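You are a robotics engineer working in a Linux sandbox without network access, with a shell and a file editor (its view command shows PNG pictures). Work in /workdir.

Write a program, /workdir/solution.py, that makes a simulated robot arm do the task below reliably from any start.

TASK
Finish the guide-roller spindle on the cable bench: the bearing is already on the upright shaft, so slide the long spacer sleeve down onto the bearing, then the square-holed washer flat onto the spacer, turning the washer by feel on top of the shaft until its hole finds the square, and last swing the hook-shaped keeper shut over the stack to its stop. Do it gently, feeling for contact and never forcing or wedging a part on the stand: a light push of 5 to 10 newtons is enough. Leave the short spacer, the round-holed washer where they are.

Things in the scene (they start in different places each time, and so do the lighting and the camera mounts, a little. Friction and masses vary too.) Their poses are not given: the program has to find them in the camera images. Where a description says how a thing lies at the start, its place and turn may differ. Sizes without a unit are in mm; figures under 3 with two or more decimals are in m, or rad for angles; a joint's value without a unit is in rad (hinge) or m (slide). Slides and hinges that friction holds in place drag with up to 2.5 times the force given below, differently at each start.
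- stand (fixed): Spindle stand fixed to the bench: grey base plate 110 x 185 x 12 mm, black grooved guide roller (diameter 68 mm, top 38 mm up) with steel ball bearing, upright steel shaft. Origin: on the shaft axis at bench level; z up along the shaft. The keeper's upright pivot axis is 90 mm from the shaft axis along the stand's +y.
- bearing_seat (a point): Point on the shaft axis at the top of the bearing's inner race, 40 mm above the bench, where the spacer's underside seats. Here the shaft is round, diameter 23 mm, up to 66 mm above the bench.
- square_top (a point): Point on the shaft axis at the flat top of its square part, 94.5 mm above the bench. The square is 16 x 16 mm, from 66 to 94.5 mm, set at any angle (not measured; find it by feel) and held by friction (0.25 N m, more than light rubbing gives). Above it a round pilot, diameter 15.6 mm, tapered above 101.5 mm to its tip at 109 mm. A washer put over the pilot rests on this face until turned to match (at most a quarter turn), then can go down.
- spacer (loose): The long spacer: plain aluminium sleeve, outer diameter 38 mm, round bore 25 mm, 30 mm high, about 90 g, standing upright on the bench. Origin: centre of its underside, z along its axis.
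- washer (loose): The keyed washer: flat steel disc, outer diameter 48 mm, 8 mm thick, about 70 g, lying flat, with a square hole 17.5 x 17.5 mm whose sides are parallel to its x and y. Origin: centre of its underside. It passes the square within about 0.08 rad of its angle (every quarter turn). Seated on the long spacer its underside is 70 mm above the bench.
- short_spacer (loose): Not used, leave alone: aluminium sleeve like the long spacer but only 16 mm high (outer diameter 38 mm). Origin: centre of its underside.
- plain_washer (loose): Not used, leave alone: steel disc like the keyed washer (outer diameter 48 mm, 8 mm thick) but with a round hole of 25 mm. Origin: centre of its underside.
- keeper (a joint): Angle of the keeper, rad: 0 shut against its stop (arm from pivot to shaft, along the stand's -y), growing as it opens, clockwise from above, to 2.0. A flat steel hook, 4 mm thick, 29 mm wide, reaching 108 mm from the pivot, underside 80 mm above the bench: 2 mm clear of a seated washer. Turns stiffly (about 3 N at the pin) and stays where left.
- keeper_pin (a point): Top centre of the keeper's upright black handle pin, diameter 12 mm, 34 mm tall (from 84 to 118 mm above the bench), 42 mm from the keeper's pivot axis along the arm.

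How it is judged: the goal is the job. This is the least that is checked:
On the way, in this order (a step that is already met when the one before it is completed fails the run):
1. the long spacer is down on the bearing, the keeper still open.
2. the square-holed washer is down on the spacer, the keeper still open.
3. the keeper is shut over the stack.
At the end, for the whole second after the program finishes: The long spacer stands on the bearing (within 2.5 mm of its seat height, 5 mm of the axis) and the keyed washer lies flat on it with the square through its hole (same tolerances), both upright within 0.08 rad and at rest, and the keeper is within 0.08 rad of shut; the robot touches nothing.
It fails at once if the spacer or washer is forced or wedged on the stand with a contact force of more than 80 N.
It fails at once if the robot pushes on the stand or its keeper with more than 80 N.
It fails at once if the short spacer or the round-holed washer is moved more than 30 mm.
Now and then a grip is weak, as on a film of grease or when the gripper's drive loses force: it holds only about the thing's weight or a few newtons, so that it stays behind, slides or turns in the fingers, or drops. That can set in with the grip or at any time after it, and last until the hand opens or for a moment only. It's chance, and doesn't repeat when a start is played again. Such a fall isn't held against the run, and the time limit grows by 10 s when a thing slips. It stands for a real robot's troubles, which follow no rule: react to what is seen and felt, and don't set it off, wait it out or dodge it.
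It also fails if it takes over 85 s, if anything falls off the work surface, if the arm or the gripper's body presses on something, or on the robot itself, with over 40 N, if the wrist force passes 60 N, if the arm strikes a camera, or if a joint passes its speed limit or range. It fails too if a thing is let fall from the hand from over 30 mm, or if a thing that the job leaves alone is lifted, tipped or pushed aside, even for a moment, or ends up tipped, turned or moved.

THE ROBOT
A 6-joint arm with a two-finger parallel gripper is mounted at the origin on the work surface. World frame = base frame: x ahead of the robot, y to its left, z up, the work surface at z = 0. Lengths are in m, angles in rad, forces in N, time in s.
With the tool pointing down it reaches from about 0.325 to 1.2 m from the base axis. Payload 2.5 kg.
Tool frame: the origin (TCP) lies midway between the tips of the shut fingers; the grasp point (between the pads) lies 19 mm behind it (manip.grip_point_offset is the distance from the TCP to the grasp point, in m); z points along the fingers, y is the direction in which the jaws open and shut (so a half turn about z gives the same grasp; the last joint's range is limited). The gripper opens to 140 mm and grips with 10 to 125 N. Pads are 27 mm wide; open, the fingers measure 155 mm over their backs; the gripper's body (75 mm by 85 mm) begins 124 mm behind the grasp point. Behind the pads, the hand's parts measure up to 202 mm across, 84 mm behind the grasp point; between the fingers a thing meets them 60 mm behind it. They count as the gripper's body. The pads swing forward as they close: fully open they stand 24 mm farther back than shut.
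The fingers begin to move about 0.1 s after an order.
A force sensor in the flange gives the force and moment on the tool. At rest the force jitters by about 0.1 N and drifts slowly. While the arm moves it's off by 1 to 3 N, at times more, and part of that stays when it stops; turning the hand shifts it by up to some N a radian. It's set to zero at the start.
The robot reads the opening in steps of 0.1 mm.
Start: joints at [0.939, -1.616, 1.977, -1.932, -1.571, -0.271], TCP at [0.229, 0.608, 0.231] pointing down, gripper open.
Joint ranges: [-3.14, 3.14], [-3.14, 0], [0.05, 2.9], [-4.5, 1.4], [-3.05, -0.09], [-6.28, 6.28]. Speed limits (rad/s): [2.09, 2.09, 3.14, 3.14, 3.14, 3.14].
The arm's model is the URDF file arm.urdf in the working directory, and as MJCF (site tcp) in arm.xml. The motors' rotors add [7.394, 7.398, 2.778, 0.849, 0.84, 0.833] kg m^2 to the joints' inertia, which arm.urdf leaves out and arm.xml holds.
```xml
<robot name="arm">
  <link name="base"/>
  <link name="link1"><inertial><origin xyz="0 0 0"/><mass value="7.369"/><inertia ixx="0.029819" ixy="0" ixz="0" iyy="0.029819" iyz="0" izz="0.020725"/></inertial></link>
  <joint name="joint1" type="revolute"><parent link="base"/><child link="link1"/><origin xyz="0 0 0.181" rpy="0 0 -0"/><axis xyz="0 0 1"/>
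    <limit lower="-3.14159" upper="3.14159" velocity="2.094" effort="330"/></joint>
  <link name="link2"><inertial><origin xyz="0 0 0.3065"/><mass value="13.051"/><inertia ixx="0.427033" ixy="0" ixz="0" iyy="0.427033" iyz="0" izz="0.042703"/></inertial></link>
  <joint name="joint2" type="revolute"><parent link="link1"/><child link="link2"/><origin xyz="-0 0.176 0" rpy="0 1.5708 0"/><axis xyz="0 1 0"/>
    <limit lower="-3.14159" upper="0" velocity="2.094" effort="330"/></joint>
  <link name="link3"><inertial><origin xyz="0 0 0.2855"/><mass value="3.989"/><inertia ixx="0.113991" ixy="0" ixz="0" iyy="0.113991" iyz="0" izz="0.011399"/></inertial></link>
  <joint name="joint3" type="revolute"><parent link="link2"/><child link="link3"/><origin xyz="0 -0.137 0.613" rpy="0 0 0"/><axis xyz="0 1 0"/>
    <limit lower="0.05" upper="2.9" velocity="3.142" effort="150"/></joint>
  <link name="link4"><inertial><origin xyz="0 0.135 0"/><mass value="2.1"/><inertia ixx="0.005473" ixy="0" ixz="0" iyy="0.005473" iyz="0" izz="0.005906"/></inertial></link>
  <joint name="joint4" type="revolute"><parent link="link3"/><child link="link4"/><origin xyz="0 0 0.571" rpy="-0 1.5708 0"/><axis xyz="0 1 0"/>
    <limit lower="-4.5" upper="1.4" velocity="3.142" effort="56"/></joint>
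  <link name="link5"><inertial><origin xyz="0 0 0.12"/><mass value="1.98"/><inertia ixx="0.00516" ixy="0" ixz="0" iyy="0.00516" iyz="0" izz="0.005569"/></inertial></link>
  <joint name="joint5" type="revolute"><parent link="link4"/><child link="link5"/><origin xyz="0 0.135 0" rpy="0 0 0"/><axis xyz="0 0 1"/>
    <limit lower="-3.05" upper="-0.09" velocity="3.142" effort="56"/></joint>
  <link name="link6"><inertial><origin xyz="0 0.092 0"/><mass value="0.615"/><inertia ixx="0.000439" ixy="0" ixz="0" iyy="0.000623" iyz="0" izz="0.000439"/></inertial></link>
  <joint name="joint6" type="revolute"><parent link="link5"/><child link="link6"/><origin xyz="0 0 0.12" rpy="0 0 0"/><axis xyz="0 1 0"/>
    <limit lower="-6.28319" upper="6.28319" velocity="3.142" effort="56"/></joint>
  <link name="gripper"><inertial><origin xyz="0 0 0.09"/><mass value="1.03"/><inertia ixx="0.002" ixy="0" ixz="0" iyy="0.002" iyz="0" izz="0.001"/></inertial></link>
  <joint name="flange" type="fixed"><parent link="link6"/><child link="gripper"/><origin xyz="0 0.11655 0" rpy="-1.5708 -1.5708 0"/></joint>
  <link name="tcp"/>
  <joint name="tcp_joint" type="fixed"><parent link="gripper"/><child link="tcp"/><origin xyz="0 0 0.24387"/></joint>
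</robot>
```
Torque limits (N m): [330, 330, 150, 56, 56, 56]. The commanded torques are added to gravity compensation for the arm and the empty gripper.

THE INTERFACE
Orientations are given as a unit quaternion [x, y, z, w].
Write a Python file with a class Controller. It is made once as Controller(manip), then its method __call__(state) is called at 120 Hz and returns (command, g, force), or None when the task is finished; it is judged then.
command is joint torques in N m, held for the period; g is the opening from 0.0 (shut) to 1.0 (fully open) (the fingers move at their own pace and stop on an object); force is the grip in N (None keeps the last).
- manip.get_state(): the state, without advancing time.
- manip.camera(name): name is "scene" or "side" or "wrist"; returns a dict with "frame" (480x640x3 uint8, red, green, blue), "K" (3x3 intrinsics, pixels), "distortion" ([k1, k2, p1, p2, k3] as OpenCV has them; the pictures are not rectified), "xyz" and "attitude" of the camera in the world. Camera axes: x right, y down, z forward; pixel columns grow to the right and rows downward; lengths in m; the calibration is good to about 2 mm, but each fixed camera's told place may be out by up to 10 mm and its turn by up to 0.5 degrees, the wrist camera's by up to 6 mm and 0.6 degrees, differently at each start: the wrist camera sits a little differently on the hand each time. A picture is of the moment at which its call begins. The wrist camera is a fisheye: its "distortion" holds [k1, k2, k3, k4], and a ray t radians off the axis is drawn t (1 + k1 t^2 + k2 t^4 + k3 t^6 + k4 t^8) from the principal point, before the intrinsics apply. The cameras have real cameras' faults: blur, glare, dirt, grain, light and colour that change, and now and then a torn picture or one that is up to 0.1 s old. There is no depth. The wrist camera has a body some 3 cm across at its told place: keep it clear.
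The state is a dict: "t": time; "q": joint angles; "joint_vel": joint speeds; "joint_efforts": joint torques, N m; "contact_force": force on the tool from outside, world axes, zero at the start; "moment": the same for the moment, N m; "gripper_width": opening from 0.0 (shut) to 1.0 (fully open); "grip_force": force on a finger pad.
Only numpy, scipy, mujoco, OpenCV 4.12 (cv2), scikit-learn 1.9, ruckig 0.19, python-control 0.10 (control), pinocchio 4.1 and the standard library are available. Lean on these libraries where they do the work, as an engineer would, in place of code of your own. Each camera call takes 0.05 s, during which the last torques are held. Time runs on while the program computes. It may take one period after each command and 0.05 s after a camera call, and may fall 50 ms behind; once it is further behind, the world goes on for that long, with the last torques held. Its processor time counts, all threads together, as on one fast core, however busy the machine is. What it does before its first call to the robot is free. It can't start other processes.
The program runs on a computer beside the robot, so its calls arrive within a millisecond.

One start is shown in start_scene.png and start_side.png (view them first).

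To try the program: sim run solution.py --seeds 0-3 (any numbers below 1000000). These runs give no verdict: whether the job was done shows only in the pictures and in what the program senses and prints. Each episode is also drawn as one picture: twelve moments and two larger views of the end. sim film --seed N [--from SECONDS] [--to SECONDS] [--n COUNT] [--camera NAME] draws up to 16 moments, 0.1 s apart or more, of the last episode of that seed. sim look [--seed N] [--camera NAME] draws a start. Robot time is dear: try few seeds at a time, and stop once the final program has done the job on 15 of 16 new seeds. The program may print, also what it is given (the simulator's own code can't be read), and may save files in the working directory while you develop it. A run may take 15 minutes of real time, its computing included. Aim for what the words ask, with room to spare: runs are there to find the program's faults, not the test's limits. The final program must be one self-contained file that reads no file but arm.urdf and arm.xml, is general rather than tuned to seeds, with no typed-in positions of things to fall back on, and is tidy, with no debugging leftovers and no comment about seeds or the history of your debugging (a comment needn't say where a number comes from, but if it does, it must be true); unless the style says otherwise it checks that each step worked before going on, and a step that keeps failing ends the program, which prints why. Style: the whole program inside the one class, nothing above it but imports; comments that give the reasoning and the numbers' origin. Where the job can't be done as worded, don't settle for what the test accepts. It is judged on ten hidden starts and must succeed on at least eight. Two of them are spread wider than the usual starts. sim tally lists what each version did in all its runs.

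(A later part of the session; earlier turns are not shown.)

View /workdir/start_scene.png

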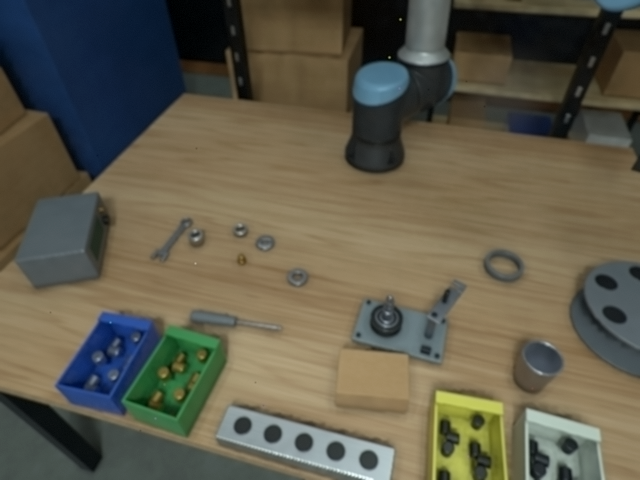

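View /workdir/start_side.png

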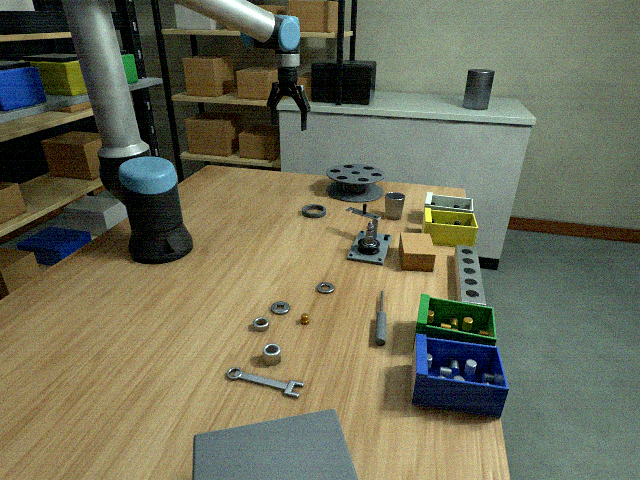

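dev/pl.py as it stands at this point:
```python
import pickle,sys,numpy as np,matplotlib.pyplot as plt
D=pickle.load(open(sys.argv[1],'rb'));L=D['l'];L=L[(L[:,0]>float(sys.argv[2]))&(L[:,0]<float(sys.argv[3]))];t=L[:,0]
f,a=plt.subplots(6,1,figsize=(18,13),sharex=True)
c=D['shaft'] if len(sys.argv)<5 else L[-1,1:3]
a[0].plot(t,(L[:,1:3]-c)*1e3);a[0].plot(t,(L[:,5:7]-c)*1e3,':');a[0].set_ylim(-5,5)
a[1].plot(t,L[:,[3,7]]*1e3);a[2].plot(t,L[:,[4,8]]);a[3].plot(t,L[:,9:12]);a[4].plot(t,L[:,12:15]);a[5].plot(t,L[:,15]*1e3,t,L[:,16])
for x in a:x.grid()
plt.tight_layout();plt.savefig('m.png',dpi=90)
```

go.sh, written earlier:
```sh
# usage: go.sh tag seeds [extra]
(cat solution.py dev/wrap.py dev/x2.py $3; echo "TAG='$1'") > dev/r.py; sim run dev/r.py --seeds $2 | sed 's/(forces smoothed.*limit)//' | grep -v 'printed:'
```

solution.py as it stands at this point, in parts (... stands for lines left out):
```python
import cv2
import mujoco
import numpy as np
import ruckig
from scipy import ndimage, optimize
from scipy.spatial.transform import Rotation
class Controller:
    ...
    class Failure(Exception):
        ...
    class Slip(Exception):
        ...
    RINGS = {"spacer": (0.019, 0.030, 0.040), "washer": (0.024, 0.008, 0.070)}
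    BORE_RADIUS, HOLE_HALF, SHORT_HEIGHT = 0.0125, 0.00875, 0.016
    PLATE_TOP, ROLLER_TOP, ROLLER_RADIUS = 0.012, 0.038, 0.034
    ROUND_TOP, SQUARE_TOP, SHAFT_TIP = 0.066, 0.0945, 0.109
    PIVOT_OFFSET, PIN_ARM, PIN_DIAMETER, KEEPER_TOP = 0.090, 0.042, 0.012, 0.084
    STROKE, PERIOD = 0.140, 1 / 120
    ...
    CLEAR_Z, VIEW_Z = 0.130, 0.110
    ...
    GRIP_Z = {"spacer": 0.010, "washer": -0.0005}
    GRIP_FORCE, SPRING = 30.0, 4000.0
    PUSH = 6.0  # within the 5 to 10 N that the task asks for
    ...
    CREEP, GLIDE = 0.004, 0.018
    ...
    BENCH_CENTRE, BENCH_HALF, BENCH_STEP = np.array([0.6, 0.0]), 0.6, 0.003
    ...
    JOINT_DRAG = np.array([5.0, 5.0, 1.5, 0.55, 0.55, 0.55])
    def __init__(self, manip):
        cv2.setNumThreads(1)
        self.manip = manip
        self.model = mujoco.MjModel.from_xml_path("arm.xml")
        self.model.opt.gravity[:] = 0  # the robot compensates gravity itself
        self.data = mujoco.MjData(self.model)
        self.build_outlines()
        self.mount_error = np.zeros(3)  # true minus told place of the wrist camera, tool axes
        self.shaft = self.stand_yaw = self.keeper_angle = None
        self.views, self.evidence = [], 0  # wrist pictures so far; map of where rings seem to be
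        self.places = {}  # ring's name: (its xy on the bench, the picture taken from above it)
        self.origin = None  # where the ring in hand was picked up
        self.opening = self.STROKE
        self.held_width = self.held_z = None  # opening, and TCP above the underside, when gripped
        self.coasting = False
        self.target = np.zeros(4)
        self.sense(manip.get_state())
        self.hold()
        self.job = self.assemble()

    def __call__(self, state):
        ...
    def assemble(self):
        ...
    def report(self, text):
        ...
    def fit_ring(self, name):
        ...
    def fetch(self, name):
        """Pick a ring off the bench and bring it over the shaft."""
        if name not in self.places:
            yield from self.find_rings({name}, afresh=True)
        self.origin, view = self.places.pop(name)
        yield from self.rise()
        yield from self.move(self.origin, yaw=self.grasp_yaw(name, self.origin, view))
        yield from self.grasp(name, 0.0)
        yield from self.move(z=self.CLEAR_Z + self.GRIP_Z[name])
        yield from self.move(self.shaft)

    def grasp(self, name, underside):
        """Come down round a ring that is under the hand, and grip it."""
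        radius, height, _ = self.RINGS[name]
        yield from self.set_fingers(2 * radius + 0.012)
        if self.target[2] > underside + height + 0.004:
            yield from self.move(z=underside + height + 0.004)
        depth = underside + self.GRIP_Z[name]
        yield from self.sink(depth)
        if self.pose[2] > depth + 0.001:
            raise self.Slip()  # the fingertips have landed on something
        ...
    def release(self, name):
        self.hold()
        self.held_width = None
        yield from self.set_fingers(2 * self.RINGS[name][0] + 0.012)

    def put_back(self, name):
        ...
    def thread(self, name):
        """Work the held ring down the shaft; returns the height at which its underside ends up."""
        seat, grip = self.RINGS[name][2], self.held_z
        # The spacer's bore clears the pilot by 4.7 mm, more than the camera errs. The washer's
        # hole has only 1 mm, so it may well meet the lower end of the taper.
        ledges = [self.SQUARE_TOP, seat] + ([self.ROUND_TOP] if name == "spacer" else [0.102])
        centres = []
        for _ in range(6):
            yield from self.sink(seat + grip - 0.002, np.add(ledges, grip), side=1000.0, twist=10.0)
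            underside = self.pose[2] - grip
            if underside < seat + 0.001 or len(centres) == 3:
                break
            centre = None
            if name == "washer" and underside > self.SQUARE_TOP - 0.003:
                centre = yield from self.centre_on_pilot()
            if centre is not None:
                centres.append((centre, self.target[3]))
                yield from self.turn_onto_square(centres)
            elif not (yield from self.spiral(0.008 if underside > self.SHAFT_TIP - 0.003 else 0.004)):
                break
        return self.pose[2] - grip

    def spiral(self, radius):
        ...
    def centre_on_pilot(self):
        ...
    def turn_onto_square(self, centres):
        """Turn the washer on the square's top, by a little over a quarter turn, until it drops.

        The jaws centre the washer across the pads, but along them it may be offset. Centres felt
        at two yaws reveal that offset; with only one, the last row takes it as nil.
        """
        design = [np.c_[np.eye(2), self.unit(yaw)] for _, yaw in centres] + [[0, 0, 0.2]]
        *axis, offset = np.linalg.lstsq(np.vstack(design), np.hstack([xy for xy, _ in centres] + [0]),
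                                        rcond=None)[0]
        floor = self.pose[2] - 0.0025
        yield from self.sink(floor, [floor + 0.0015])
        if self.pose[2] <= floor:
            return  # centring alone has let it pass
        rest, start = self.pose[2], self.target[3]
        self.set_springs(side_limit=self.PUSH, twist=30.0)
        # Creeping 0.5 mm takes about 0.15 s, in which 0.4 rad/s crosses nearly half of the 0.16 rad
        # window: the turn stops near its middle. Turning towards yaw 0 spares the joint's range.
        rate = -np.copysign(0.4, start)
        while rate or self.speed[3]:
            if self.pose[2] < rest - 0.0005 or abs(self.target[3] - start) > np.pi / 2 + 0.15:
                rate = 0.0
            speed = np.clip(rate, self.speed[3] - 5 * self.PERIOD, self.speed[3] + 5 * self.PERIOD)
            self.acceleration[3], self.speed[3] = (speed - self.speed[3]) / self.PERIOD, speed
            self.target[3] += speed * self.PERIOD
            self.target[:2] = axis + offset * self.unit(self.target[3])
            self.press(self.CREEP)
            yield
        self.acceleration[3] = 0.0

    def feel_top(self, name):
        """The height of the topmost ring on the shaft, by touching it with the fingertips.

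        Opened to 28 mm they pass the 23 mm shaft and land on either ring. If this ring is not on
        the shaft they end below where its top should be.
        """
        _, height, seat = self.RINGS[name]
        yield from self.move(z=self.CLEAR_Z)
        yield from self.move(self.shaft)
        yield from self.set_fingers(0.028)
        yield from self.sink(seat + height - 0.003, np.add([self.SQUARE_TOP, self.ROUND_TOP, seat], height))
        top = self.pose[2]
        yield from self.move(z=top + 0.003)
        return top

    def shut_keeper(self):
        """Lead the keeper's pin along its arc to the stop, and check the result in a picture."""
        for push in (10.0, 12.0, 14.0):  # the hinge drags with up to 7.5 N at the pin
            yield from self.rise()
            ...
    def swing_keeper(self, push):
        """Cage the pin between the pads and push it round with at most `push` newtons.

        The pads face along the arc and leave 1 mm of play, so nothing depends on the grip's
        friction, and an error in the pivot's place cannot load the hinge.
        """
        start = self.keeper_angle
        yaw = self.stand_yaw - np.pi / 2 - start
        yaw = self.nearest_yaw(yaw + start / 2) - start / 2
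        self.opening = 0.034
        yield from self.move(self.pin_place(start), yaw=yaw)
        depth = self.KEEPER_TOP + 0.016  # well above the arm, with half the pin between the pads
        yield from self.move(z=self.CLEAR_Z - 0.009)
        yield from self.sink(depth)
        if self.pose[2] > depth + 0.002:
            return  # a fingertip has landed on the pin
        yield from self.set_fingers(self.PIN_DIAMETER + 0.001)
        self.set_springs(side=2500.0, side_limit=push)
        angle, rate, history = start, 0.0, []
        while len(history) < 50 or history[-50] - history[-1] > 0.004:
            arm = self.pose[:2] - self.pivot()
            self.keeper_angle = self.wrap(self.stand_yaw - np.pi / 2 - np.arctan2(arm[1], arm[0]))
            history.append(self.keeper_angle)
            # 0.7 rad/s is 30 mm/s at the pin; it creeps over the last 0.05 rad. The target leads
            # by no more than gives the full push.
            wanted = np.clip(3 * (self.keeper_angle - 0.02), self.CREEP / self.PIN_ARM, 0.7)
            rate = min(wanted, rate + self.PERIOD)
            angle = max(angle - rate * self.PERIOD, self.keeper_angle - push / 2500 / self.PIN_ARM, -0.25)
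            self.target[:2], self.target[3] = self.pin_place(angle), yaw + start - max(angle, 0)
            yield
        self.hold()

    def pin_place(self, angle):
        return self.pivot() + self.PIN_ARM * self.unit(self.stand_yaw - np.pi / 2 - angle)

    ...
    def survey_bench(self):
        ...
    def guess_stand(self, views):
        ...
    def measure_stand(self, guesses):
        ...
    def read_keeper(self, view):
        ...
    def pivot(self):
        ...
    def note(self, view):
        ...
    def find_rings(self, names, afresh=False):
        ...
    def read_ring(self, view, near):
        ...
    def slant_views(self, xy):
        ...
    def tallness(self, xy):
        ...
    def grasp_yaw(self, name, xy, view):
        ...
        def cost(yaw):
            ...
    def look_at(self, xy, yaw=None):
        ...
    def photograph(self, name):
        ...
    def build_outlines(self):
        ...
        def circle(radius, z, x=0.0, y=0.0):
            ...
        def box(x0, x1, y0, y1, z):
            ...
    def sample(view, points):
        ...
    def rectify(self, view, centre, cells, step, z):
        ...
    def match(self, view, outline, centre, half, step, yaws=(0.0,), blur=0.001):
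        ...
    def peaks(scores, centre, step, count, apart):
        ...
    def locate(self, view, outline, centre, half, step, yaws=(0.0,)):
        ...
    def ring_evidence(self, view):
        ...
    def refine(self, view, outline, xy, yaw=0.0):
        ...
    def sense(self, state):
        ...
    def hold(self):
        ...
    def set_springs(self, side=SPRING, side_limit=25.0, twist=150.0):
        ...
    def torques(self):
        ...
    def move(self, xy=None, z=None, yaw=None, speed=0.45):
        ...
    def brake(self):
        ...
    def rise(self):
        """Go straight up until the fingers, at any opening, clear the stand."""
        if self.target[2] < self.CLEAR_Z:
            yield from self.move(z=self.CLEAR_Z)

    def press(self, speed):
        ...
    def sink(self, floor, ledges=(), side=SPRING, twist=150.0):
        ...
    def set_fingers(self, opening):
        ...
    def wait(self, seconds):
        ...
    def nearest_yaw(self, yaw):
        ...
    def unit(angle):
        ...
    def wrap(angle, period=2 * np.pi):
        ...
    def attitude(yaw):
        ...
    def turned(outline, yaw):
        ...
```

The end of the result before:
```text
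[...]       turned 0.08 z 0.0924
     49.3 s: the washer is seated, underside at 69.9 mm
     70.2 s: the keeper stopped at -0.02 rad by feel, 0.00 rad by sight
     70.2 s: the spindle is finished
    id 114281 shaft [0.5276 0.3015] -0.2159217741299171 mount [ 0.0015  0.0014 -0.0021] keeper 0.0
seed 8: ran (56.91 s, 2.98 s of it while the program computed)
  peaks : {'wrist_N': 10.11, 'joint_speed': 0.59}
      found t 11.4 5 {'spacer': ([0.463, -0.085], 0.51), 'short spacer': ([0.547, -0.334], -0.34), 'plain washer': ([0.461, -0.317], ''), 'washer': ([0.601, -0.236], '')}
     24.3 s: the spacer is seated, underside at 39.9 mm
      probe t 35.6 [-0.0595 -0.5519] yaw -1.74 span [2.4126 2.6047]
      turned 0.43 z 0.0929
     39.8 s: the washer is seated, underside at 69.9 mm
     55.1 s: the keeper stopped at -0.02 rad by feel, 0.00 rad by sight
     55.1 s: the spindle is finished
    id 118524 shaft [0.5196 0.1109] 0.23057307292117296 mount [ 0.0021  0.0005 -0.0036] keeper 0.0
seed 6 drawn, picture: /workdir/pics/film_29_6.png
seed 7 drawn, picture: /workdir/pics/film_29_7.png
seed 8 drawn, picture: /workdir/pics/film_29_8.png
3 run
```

```bash
cd /workdir; python dev/pl.py data/d_114281.pkl 14 71; cp m.png m2.png; python dev/pl.py data/d_115224.pkl 31 58
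```

View /workdir/m.png

View /workdir/m2.png

View /workdir/pics/film_29_7.png

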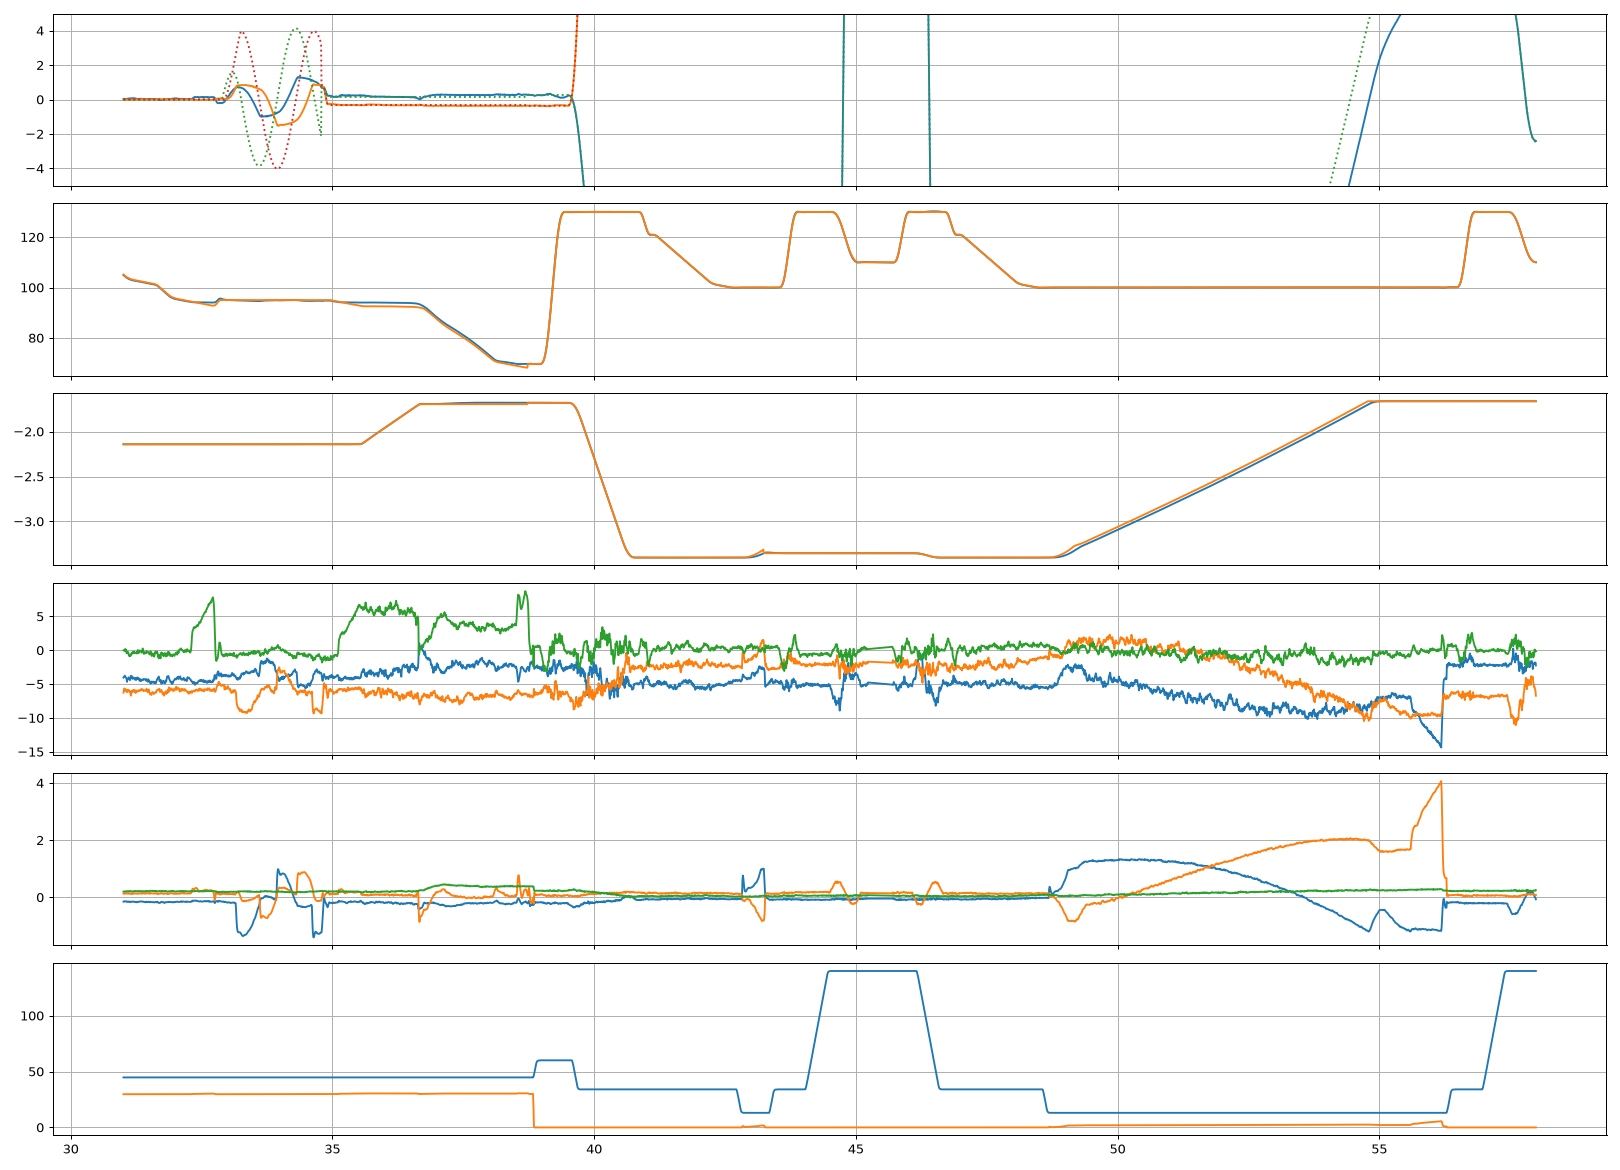

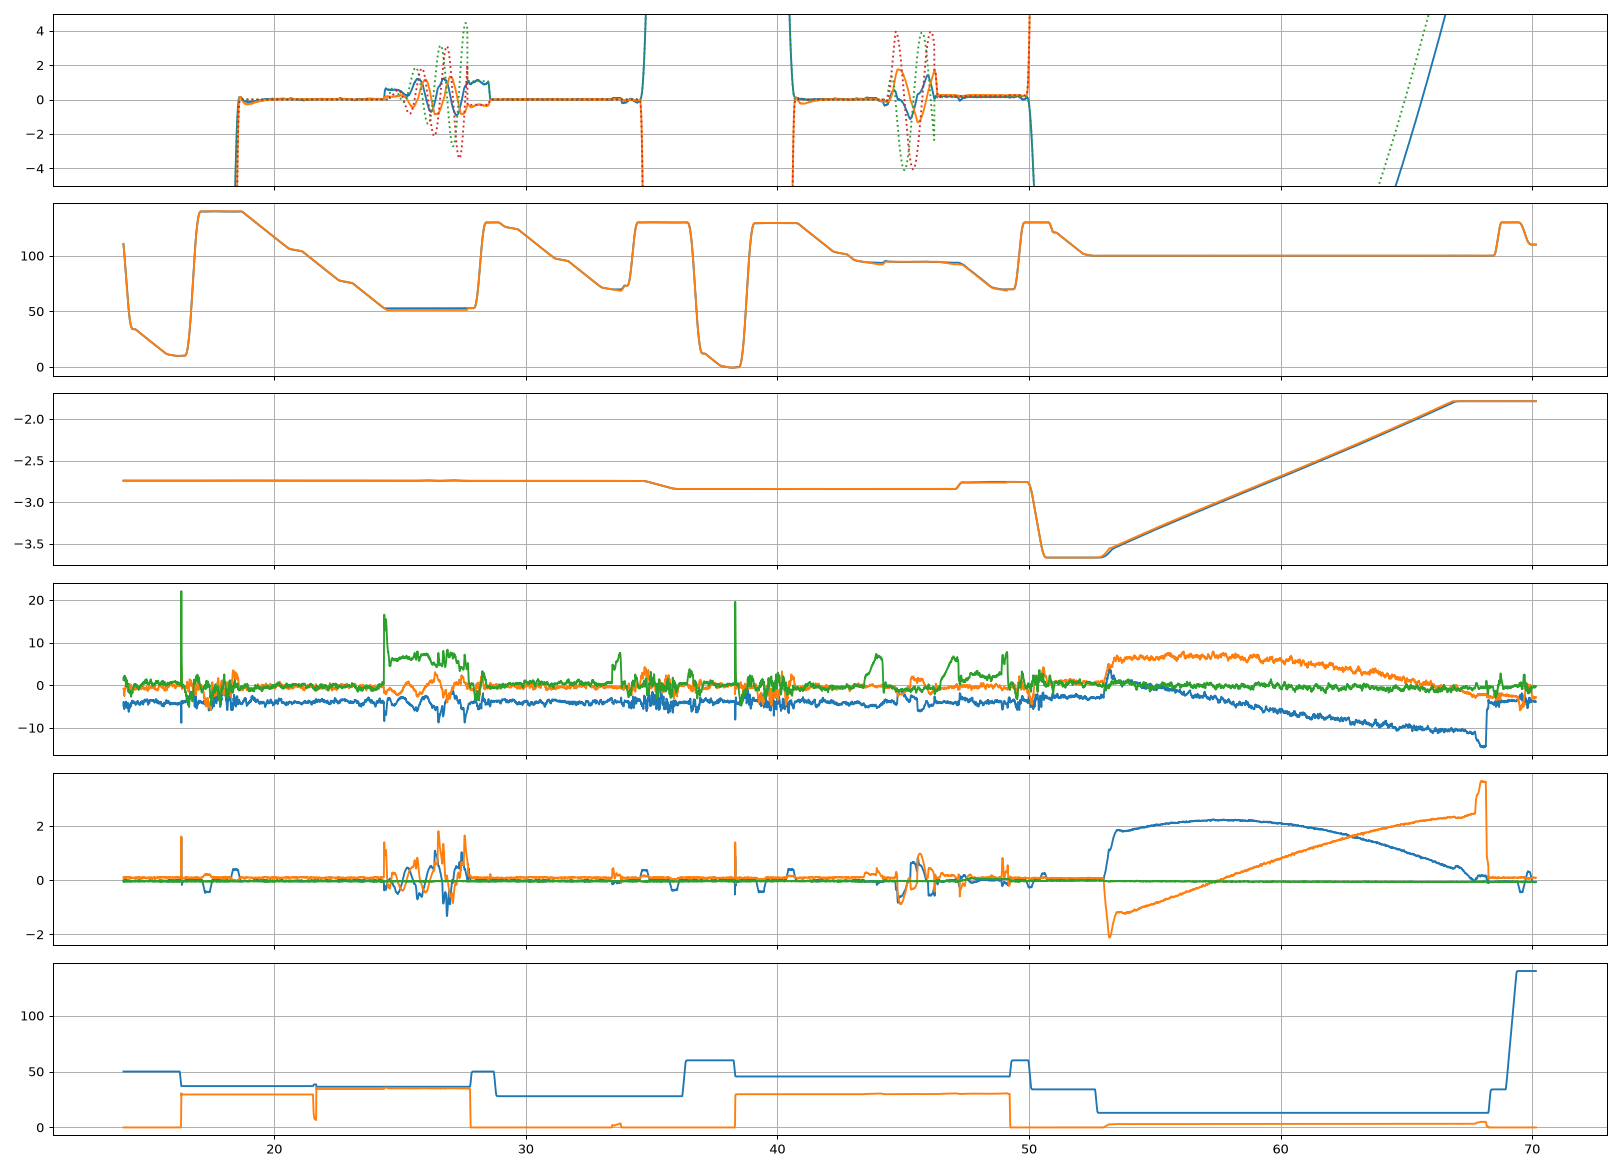

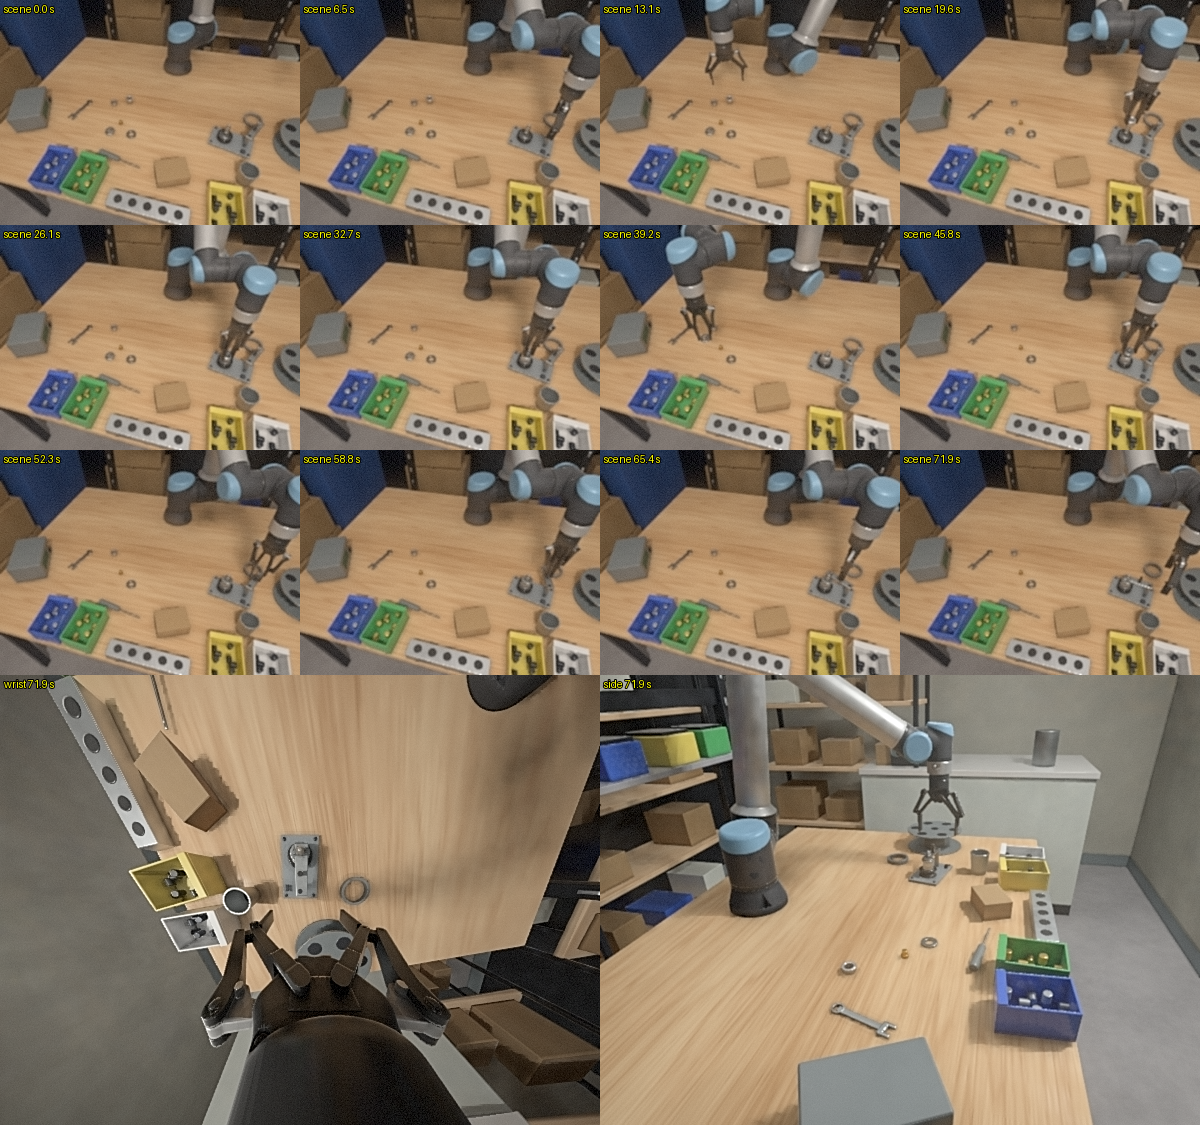

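```bash
cd /workdir; cat dev/edlib.py - > dev/ed5.py <<'E'
between('        self.set_springs(side=2500.0, side_limit=push)','        self.hold()\n\n    def pin_place','''        self.set_springs(side=2500.0, side_limit=push)
        full_lead = push / 2500.0 / self.PIN_ARM  # the target's lead, in rad, that gives the whole push
        angle, rate, history = start, 0.0, []
        while angle > -0.3:
            arm = self.pose[:2] - self.pivot()
            self.keeper_angle = self.wrap(self.stand_yaw - np.pi / 2 - np.arctan2(arm[1], arm[0]))
            history.append(self.keeper_angle)
            slack = full_lead - (self.keeper_angle - angle)
            if slack < 0.1 * full_lead and len(history) > 40 and history[-40] - history[-1] < 0.004:
                break
            # 0.7 rad/s is 30 mm/s at the pin; it creeps over the last 0.03 rad.
            wanted = min(np.clip(3 * self.keeper_angle, self.CREEP / self.PIN_ARM, 0.7), 25 * slack)
            rate += np.clip(wanted - rate, -4 * self.PERIOD, 1.5 * self.PERIOD)
            angle -= rate * self.PERIOD
            self.target[:2], self.target[3] = self.pin_place(angle), yaw + start - angle
            self.speed[:2], self.speed[3] = rate * self.PIN_ARM * self.unit(self.stand_yaw - angle), rate
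            yield
''')
between('        # Creeping 0.5 mm takes','            speed = np.clip(rate','''        # Turning towards yaw 0 spares the joint's range. The washer begins to sink at the very edge
        # of its window of +-0.08 rad, so the turn goes on for 0.06 rad to free it from the flats.
        rate, extent = -np.copysign(0.4, start), np.pi / 2 + 0.15
        while rate or self.speed[3]:
            turned = abs(self.target[3] - start)
            if self.pose[2] < rest - 0.0005:
                extent = min(extent, turned + 0.06)
            if turned > extent:
                rate = 0.0
''')
rep('side=1000.0, twist=10.0)','side=1000.0, twist=3.0)')
rep('''            if underside < seat + 0.001 or len(centres) == 3:
                break
''','''            if underside < lowest_catch - 0.003 or len(centres) == 3:
                break
''')
rep('''        centres = []
''','''        # Below this only the seat can stop it. (The square is grooved where the keeper hooks in.)
        lowest_catch = self.ROUND_TOP if name == "spacer" else 0.080
        centres = []
''')
between('        yield from self.move(z=self.CLEAR_Z)\n        yield from self.move(self.shaft)\n        yield from self.set_fingers(0.028)','        yield from self.sink(seat + height','''        yield from self.move(self.shaft)
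        start = seat + height + 0.004
        if self.target[2] < start:
            # The short way: if the fingers close freely just above the seat, no ring hangs higher.
            yield from self.move(z=start)
            yield from self.set_fingers(0.028)
        if self.width > 0.030:
            yield from self.release(name)
            yield from self.rise()
            yield from self.move(self.shaft)
            yield from self.set_fingers(0.028)
''')
open('solution.py','w').write(s)
E
python dev/ed5.py
cat >> dev/x2.py <<'E'
    def sense(s,st):
        super().sense(st);w=bool(s.held_width and st['grip_force']<20)
        if w!=getattr(s,'_w',False):print('  weak' if w else '  weak-end','%.2f'%s.time,s.pose,s.width,round(st['grip_force'],1))
        s._w=w
E
bash dev/go.sh d 9-16
```

```text
seed 9: ran (51.71 s, 2.82 s of it while the program computed)
  peaks : {'wrist_N': 15.07, 'joint_speed': 0.58}
      found t 10.2 4 {'spacer': ([0.614, -0.201], 0.37), 'washer': ([0.502, -0.075], '')}
     23.5 s: the spacer is seated, underside at 39.9 mm
      weak 28.76 [ 0.6064  0.1297  0.1292 -0.9417] 0.045869999999999994 13.9
      weak-end 28.86 [ 0.6063  0.1295  0.1288 -0.9414] 0.043924 35.2
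      probe t 33.5 [0.1731 0.0232] yaw -0.94 span [2.5414 2.9126]
      turned 1.10 z 0.0944
     38.6 s: the washer seemed to stop at 73.2 mm
     40.5 s: by touch the washer's underside would be at 69.7 mm
     50.0 s: the keeper stopped at -0.03 rad by feel, -0.02 rad by sight
     50.0 s: the spindle is finished
    id 115473 shaft [0.6062 0.1295] 0.22074853858117705 mount [-0.0008 -0.003  -0.004 ] keeper -0.01999999999999999
seed 10: ran (50.88 s, 3.04 s of it while the program computed)
  peaks : {'wrist_N': 10.85, 'joint_speed': 0.59}
      found t 11.6 5 {'spacer': ([0.531, -0.037], 0.38), 'short spacer': ([0.597, -0.289], -0.33), 'plain washer': ([0.431, -0.25], ''), 'washer': ([0.581, -0.19], '')}
     24.6 s: the spacer is seated, underside at 40.0 mm
      probe t 35.9 [-0.1007 -0.1031] yaw -0.64 span [2.5394 2.9614]
      turned 0.59 z 0.0913
     40.1 s: the washer is seated, underside at 69.9 mm
     49.1 s: the keeper stopped at -0.03 rad by feel, -0.02 rad by sight
     49.1 s: the spindle is finished
    id 115274 shaft [0.5757 0.1546] -0.27664162929579134 mount [ 0.0036  0.0044 -0.0077] keeper -0.019999999999999962
seed 11: ran (48.03 s, 3.0 s of it while the program computed)
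  peaks : {'wrist_N': 10.57, 'joint_speed': 0.62}
      found t 11.5 5 {'short spacer': ([0.46, -0.121], -0.53), 'plain washer': ([0.459, -0.296], ''), 'spacer': ([0.613, -0.324], 0.26), 'washer': ([0.631, -0.203], '')}
     25.0 s: the spacer is seated, underside at 39.9 mm
     36.1 s: the washer is seated, underside at 69.9 mm
     46.3 s: the keeper stopped at -0.03 rad by feel, 0.00 rad by sight
     46.3 s: the spindle is finished
    id 114364 shaft [0.593  0.1268] -0.37544167983592747 mount [ 0.0052 -0.0034 -0.0053] keeper 0.0
seed 12: ran (53.92 s, 2.99 s of it while the program computed)
  peaks : {'wrist_N': 10.73, 'joint_speed': 0.6}
      found t 11.6 5 {'plain washer': ([0.545, -0.113], ''), 'short spacer': ([0.482, -0.31], -0.44), 'washer': ([0.57, -0.302], ''), 'spacer': ([0.451, -0.069], 0.49)}
     24.4 s: the spacer is seated, underside at 40.0 mm
      weak 30.31 [ 0.5574  0.0133  0.1293 -1.6419] 0.046981999999999996 15.4
      weak-end 30.35 [ 0.5567  0.0321  0.1293 -1.6419] 0.044897 31.9
      probe t 35.8 [-0.1159 -0.2016] yaw -1.64 span [2.2321 2.4473]
      turned 1.23 z 0.0928
     41.2 s: the washer seemed to stop at 71.5 mm
     43.1 s: by touch the washer's underside would be at 69.7 mm
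     52.1 s: the keeper stopped at -0.02 rad by feel, -0.02 rad by sight
     52.1 s: the spindle is finished
    id 115541 shaft [0.5507 0.1777] -0.26036058073658325 mount [-0.0014  0.0008 -0.0001] keeper -0.01999999999999999
seed 13: ran (50.29 s, 3.08 s of it while the program computed)
  peaks : {'wrist_N': 10.51, 'joint_speed': 0.6}
      found t 12.9 6 {'short spacer': ([0.544, -0.135], -0.25), 'plain washer': ([0.457, -0.286], ''), 'spacer': ([0.6, -0.243], 0.33), 'washer': ([0.435, -0.169], '')}
     26.2 s: the spacer is seated, underside at 39.9 mm
     37.9 s: the washer is seated, underside at 69.9 mm
     48.5 s: the keeper stopped at -0.03 rad by feel, 0.00 rad by sight
     48.5 s: the spindle is finished
    id 117188 shaft [0.5921 0.1666] -0.18792050457161671 mount [-0.0006 -0.0043 -0.0037] keeper 2.7755575615628914e-17
seed 14: ran (52.38 s, 2.78 s of it while the program computed)
  peaks : {'wrist_N': 11.01, 'joint_speed': 0.7}
      found t 11.4 5 {'plain washer': ([0.63, -0.133], ''), 'short spacer': ([0.484, -0.264], -0.24), 'spacer': ([0.534, -0.388], 0.43), 'washer': ([0.531, -0.192], '')}
     25.1 s: the spacer is seated, underside at 40.0 mm
      probe t 36.2 [ 0.4391 -0.0453] yaw -0.24 span [2.3311 2.9208]
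      turned 0.93 z 0.0914
     41.2 s: the washer is seated, underside at 69.9 mm
     50.6 s: the keeper stopped at -0.02 rad by feel, 0.00 rad by sight
     50.6 s: the spindle is finished
    id 116726 shaft [0.5325 0.1087] 0.28507433771157675 mount [ 0.0025 -0.0011 -0.0048] keeper 0.0
seed 15: ran (54.4 s, 2.92 s of it while the program computed)
  peaks : {'wrist_N': 10.86, 'joint_speed': 0.6}
      found t 12.9 6 {'short spacer': ([0.58, -0.254], -0.43), 'plain washer': ([0.499, -0.138], ''), 'spacer': ([0.447, -0.307], 0.32), 'washer': ([0.556, -0.066], '')}
     26.9 s: the spacer is seated, underside at 40.0 mm
      probe t 38.1 [-0.1732  0.1383] yaw -1.24 span [2.2909 2.3438]
      turned 1.16 z 0.0912
     43.8 s: the washer is seated, underside at 69.9 mm
     52.7 s: the keeper stopped at -0.02 rad by feel, 0.00 rad by sight
     52.7 s: the spindle is finished
    id 115026 shaft [0.5417 0.2649] -0.3650206792404646 mount [ 0.001   0.0058 -0.0004] keeper 0.0
seed 16: ran (51.22 s, 2.77 s of it while the program computed)
  peaks : {'wrist_N': 10.7, 'joint_speed': 0.6}
      found t 11.2 5 {'spacer': ([0.537, -0.08], 0.44), 'short spacer': ([0.554, -0.32], -0.45), 'plain washer': ([0.463, -0.296], ''), 'washer': ([0.496, -0.197], '')}
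     23.7 s: the spacer is seated, underside at 40.0 mm
      probe t 34.9 [ 0.0628 -0.2956] yaw -1.64 span [2.5161 2.9304]
      turned 0.78 z 0.0914
     39.5 s: the washer is seated, underside at 69.9 mm
     49.5 s: the keeper stopped at -0.03 rad by feel, 0.00 rad by sight
     49.5 s: the spindle is finished
    id 117512 shaft [0.5784 0.1267] -0.11986168948272957 mount [0.004  0.     0.0001] keeper 1.3877787807814457e-17
seed 9 drawn, picture: /workdir/pics/film_37_9.png
seed 10 drawn, picture: /workdir/pics/film_37_10.png
seed 11 drawn, picture: /workdir/pics/film_37_11.png
seed 12 drawn, picture: /workdir/pics/film_37_12.png
seed 13 drawn, picture: /workdir/pics/film_37_13.png
seed 14 drawn, picture: /workdir/pics/film_37_14.png
seed 15 drawn, picture: /workdir/pics/film_37_15.png
seed 16 drawn, picture: /workdir/pics/film_37_16.png
8 run
```

```bash
cd /workdir; python dev/pl.py data/d_115473.pkl 27 50; sim film --seed 9 --from 28.5 --to 41 --n 12 --camera wrist
```

View /workdir/m.png

```bash
cd /workdir; bash dev/go.sh d 17-24 | grep -v -e drawn -e finished | cut -c1-170
```

```text
picture: /workdir/pics/part_0_9.png
```

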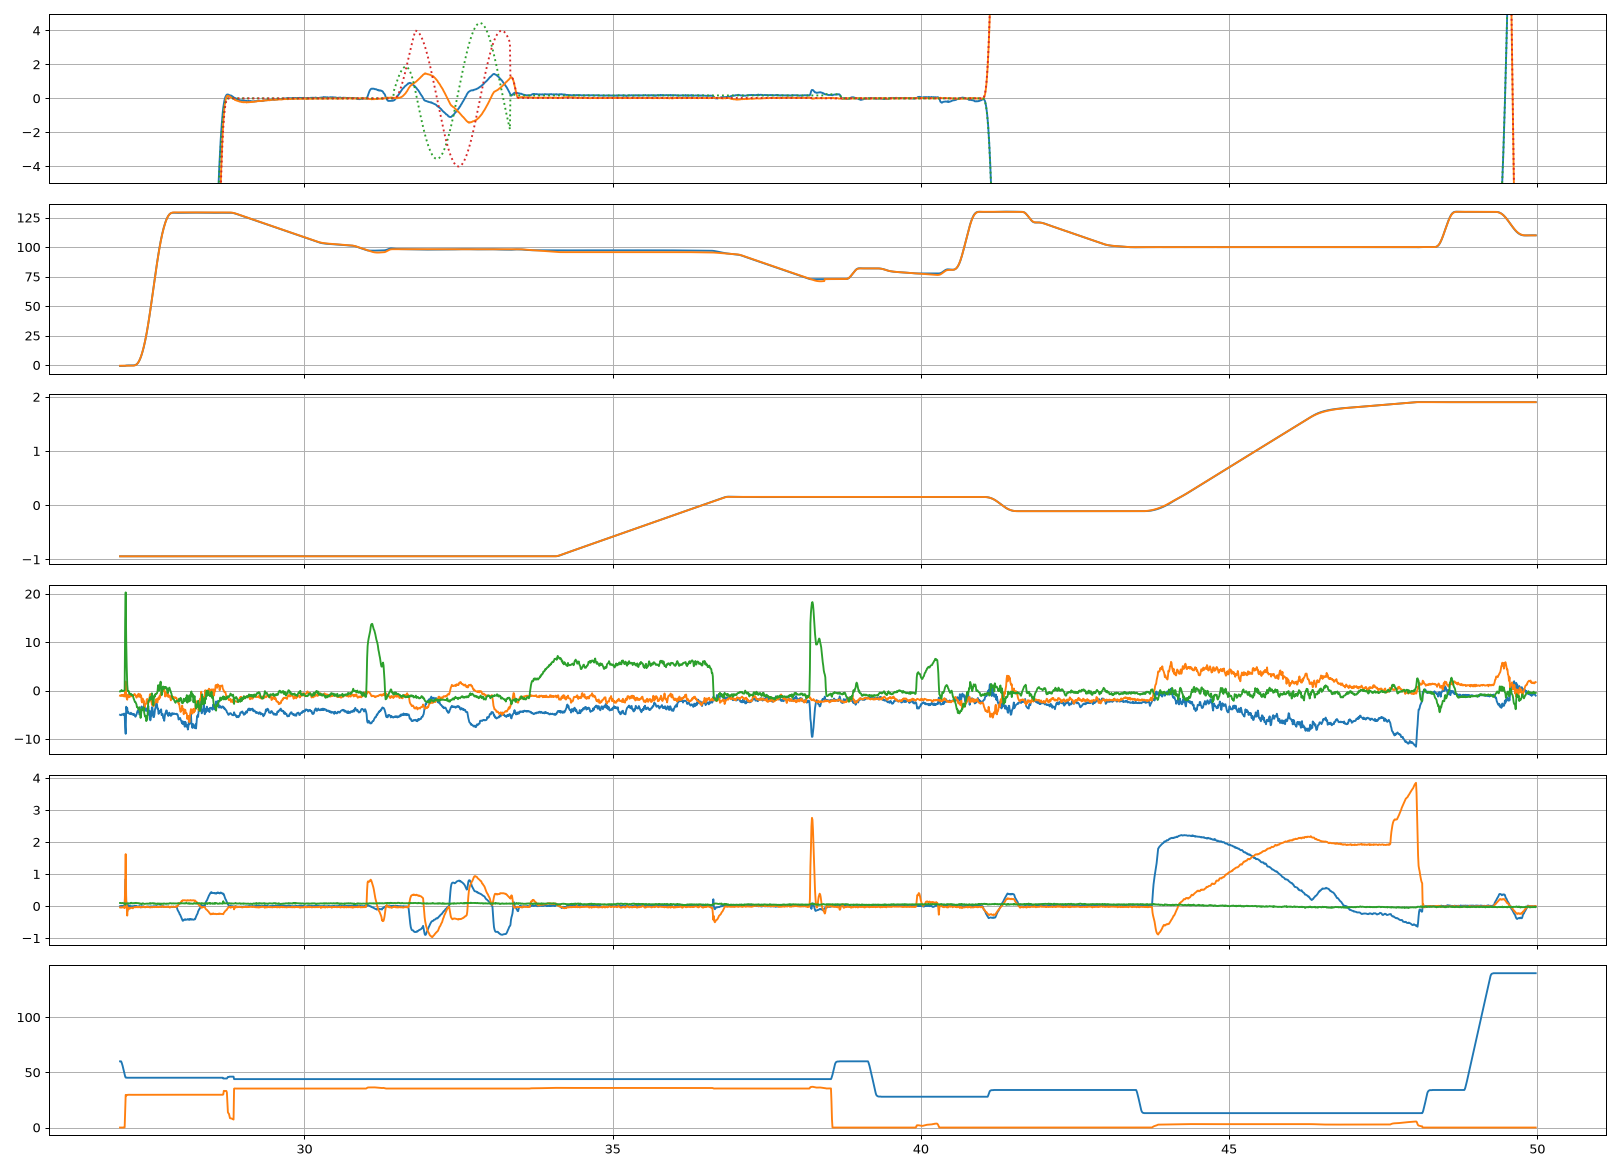

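```text
seed 17: ran (51.66 s, 3.02 s of it while the program computed)
  peaks : {'wrist_N': 10.8, 'joint_speed': 0.59}
      found t 11.4 5 {'short spacer': ([0.461, -0.102], -0.36), 'plain washer': ([0.612, -0.299], ''), 'spacer': ([0.545, -0.33], 0.38), 'washer': ([0.47, -0.187], '')}
     24.7 s: the spacer is seated, underside at 39.9 mm
      probe t 35.1 [ 0.2146 -0.0623] yaw -1.34 span [2.2092 2.2726]
      turned 1.10 z 0.0914
     40.6 s: the washer is seated, underside at 69.9 mm
     49.9 s: the keeper stopped at -0.03 rad by feel, -0.02 rad by sight
    id 116457 shaft [ 0.577  -0.0238] -0.10806778537784886 mount [-0.0031 -0.0006 -0.0015] keeper -0.01999999999999999
seed 18: ran (55.48 s, 3.03 s of it while the program computed)
  peaks : {'wrist_N': 10.58, 'joint_speed': 0.61}
      found t 12.7 6 {'plain washer': ([0.623, -0.27], ''), 'short spacer': ([0.589, -0.151], -0.41), 'spacer': ([0.419, -0.165], 0.44), 'washer': ([0.446, -0.247], '')}
      weak 22.57 [ 0.5886  0.1996  0.0898 -2.9416] 0.035723 11.7
      weak-end 22.58 [ 0.5886  0.1996  0.0896 -2.9416] 0.034471999999999996 37.6
     25.6 s: the spacer seemed to stop at 41.6 mm
     27.5 s: by touch the spacer's underside would be at 39.7 mm
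      probe t 39.2 [0.1944 0.11  ] yaw -2.94 span [2.4256 2.7939]
      turned 0.78 z 0.0913
     43.9 s: the washer is seated, underside at 69.9 mm
     53.7 s: the keeper stopped at -0.03 rad by feel, 0.00 rad by sight
    id 116239 shaft [0.5885 0.1996] -0.3357525277944189 mount [ 0.0039 -0.0016  0.0017] keeper 0.0
seed 19: ran (55.71 s, 3.03 s of it while the program computed)
  peaks : {'wrist_N': 17.74, 'joint_speed': 0.62}
      found t 12.7 6 {'short spacer': ([0.475, -0.162], -0.34), 'spacer': ([0.586, -0.266], 0.4), 'plain washer': ([0.409, -0.251], ''), 'washer': ([0.493, -0.242], '')}
      weak 19.86 [ 0.4335  0.223   0.1322 -1.8395] 0.035723 14.4
      weak-end 19.97 [ 0.4334  0.2231  0.1303 -1.8392] 0.034332999999999995 37.7
     25.5 s: the spacer seemed to stop at 43.5 mm
     27.4 s: by touch the spacer's underside would be at 39.7 mm
      probe t 39.4 [-0.3642 -0.5353] yaw -1.74 span [2.2222 2.7971]
      turned 0.00 z 0.0920
     43.6 s: the washer is seated, underside at 69.9 mm
     54.0 s: the keeper stopped at -0.00 rad by feel, -0.02 rad by sight
    id 117755 shaft [0.4334 0.2232] -0.36073092824733954 mount [ 0.0006  0.0023 -0.0037] keeper -0.020000000000000018
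seed 20: ran (49.57 s, 3.05 s of it while the program computed)
  peaks : {'wrist_N': 10.85, 'joint_speed': 0.61}
      found t 12.9 6 {'short spacer': ([0.604, -0.283], -0.45), 'spacer': ([0.39, -0.253], 0.36), 'plain washer': ([0.433, -0.15], ''), 'washer': ([0.551, -0.171], '')}
     26.3 s: the spacer seemed to stop at 38.0 mm
     28.2 s: by touch the spacer's underside would be at 39.7 mm
     38.6 s: the washer is seated, underside at 69.9 mm
     47.8 s: the keeper stopped at -0.03 rad by feel, 0.00 rad by sight
    id 116084 shaft [0.6285 0.0577] 0.01766402770050926 mount [ 0.0012  0.0002 -0.0008] keeper 1.3877787807814457e-17
seed 21: ran (54.29 s, 2.96 s of it while the program computed)
  peaks : {'wrist_N': 10.76, 'joint_speed': 0.6}
      found t 10.8 4 {'plain washer': ([0.592, -0.155], ''), 'spacer': ([0.513, -0.376], 0.46), 'washer': ([0.629, -0.224], '')}
     24.7 s: the spacer is seated, underside at 39.9 mm
      probe t 36.5 [-0.2556  0.0639] yaw -2.34 span [2.5156 2.7405]
      turned 1.02 z 0.0914
     41.8 s: the washer is seated, underside at 69.9 mm
     52.6 s: the keeper stopped at -0.01 rad by feel, 0.00 rad by sight
    id 114952 shaft [0.5268 0.2497] -0.3287508034745607 mount [-0.0019 -0.0014 -0.0058] keeper 0.0
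seed 22: ran (50.62 s, 2.78 s of it while the program computed)
  peaks : {'wrist_N': 10.75, 'joint_speed': 0.61}
      found t 11.2 5 {'short spacer': ([0.556, -0.122], -0.29), 'plain washer': ([0.61, -0.282], ''), 'washer': ([0.444, -0.094], ''), 'spacer': ([0.436, -0.186], 0.3)}
     24.3 s: the spacer is seated, underside at 39.9 mm
      probe t 34.8 [-0.0794 -0.2522] yaw -2.24 span [2.3072 2.7254]
      turned 0.40 z 0.0913
     38.5 s: the washer is seated, underside at 69.9 mm
     48.9 s: the keeper stopped at -0.02 rad by feel, 0.00 rad by sight
    id 115984 shaft [0.5285 0.0889] 0.12577138055624285 mount [ 0.0015 -0.0009 -0.0069] keeper 2.7755575615628914e-17
seed 23: ran (51.02 s, 2.86 s of it while the program computed)
  peaks : {'wrist_N': 10.56, 'joint_speed': 0.69}
      found t 11.3 5 {'plain washer': ([0.538, -0.104], ''), 'spacer': ([0.549, -0.334], 0.37), 'short spacer': ([0.426, -0.289], -0.4), 'washer': ([0.507, -0.183], '')}
     25.1 s: the spacer is seated, underside at 39.9 mm
      probe t 36.4 [0.6024 0.0588] yaw -0.04 span [2.4004 2.6707]
      turned 0.19 z 0.0912
     39.6 s: the washer is seated, underside at 69.9 mm
     49.2 s: the keeper stopped at -0.02 rad by feel, 0.00 rad by sight
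    id 115370 shaft [0.6356 0.1543] -0.3082555008100745 mount [ 0.0028 -0.0019 -0.0017] keeper 0.0
seed 24: ran (8.27 s, 1.97 s of it while the program computed)
  peaks : {'wrist_N': 3.09, 'joint_speed': 0.5}
      6.7 s: giving up: the stand was not found
    id 116335 shaft None None mount [0. 0. 0.] keeper None
8 run
```

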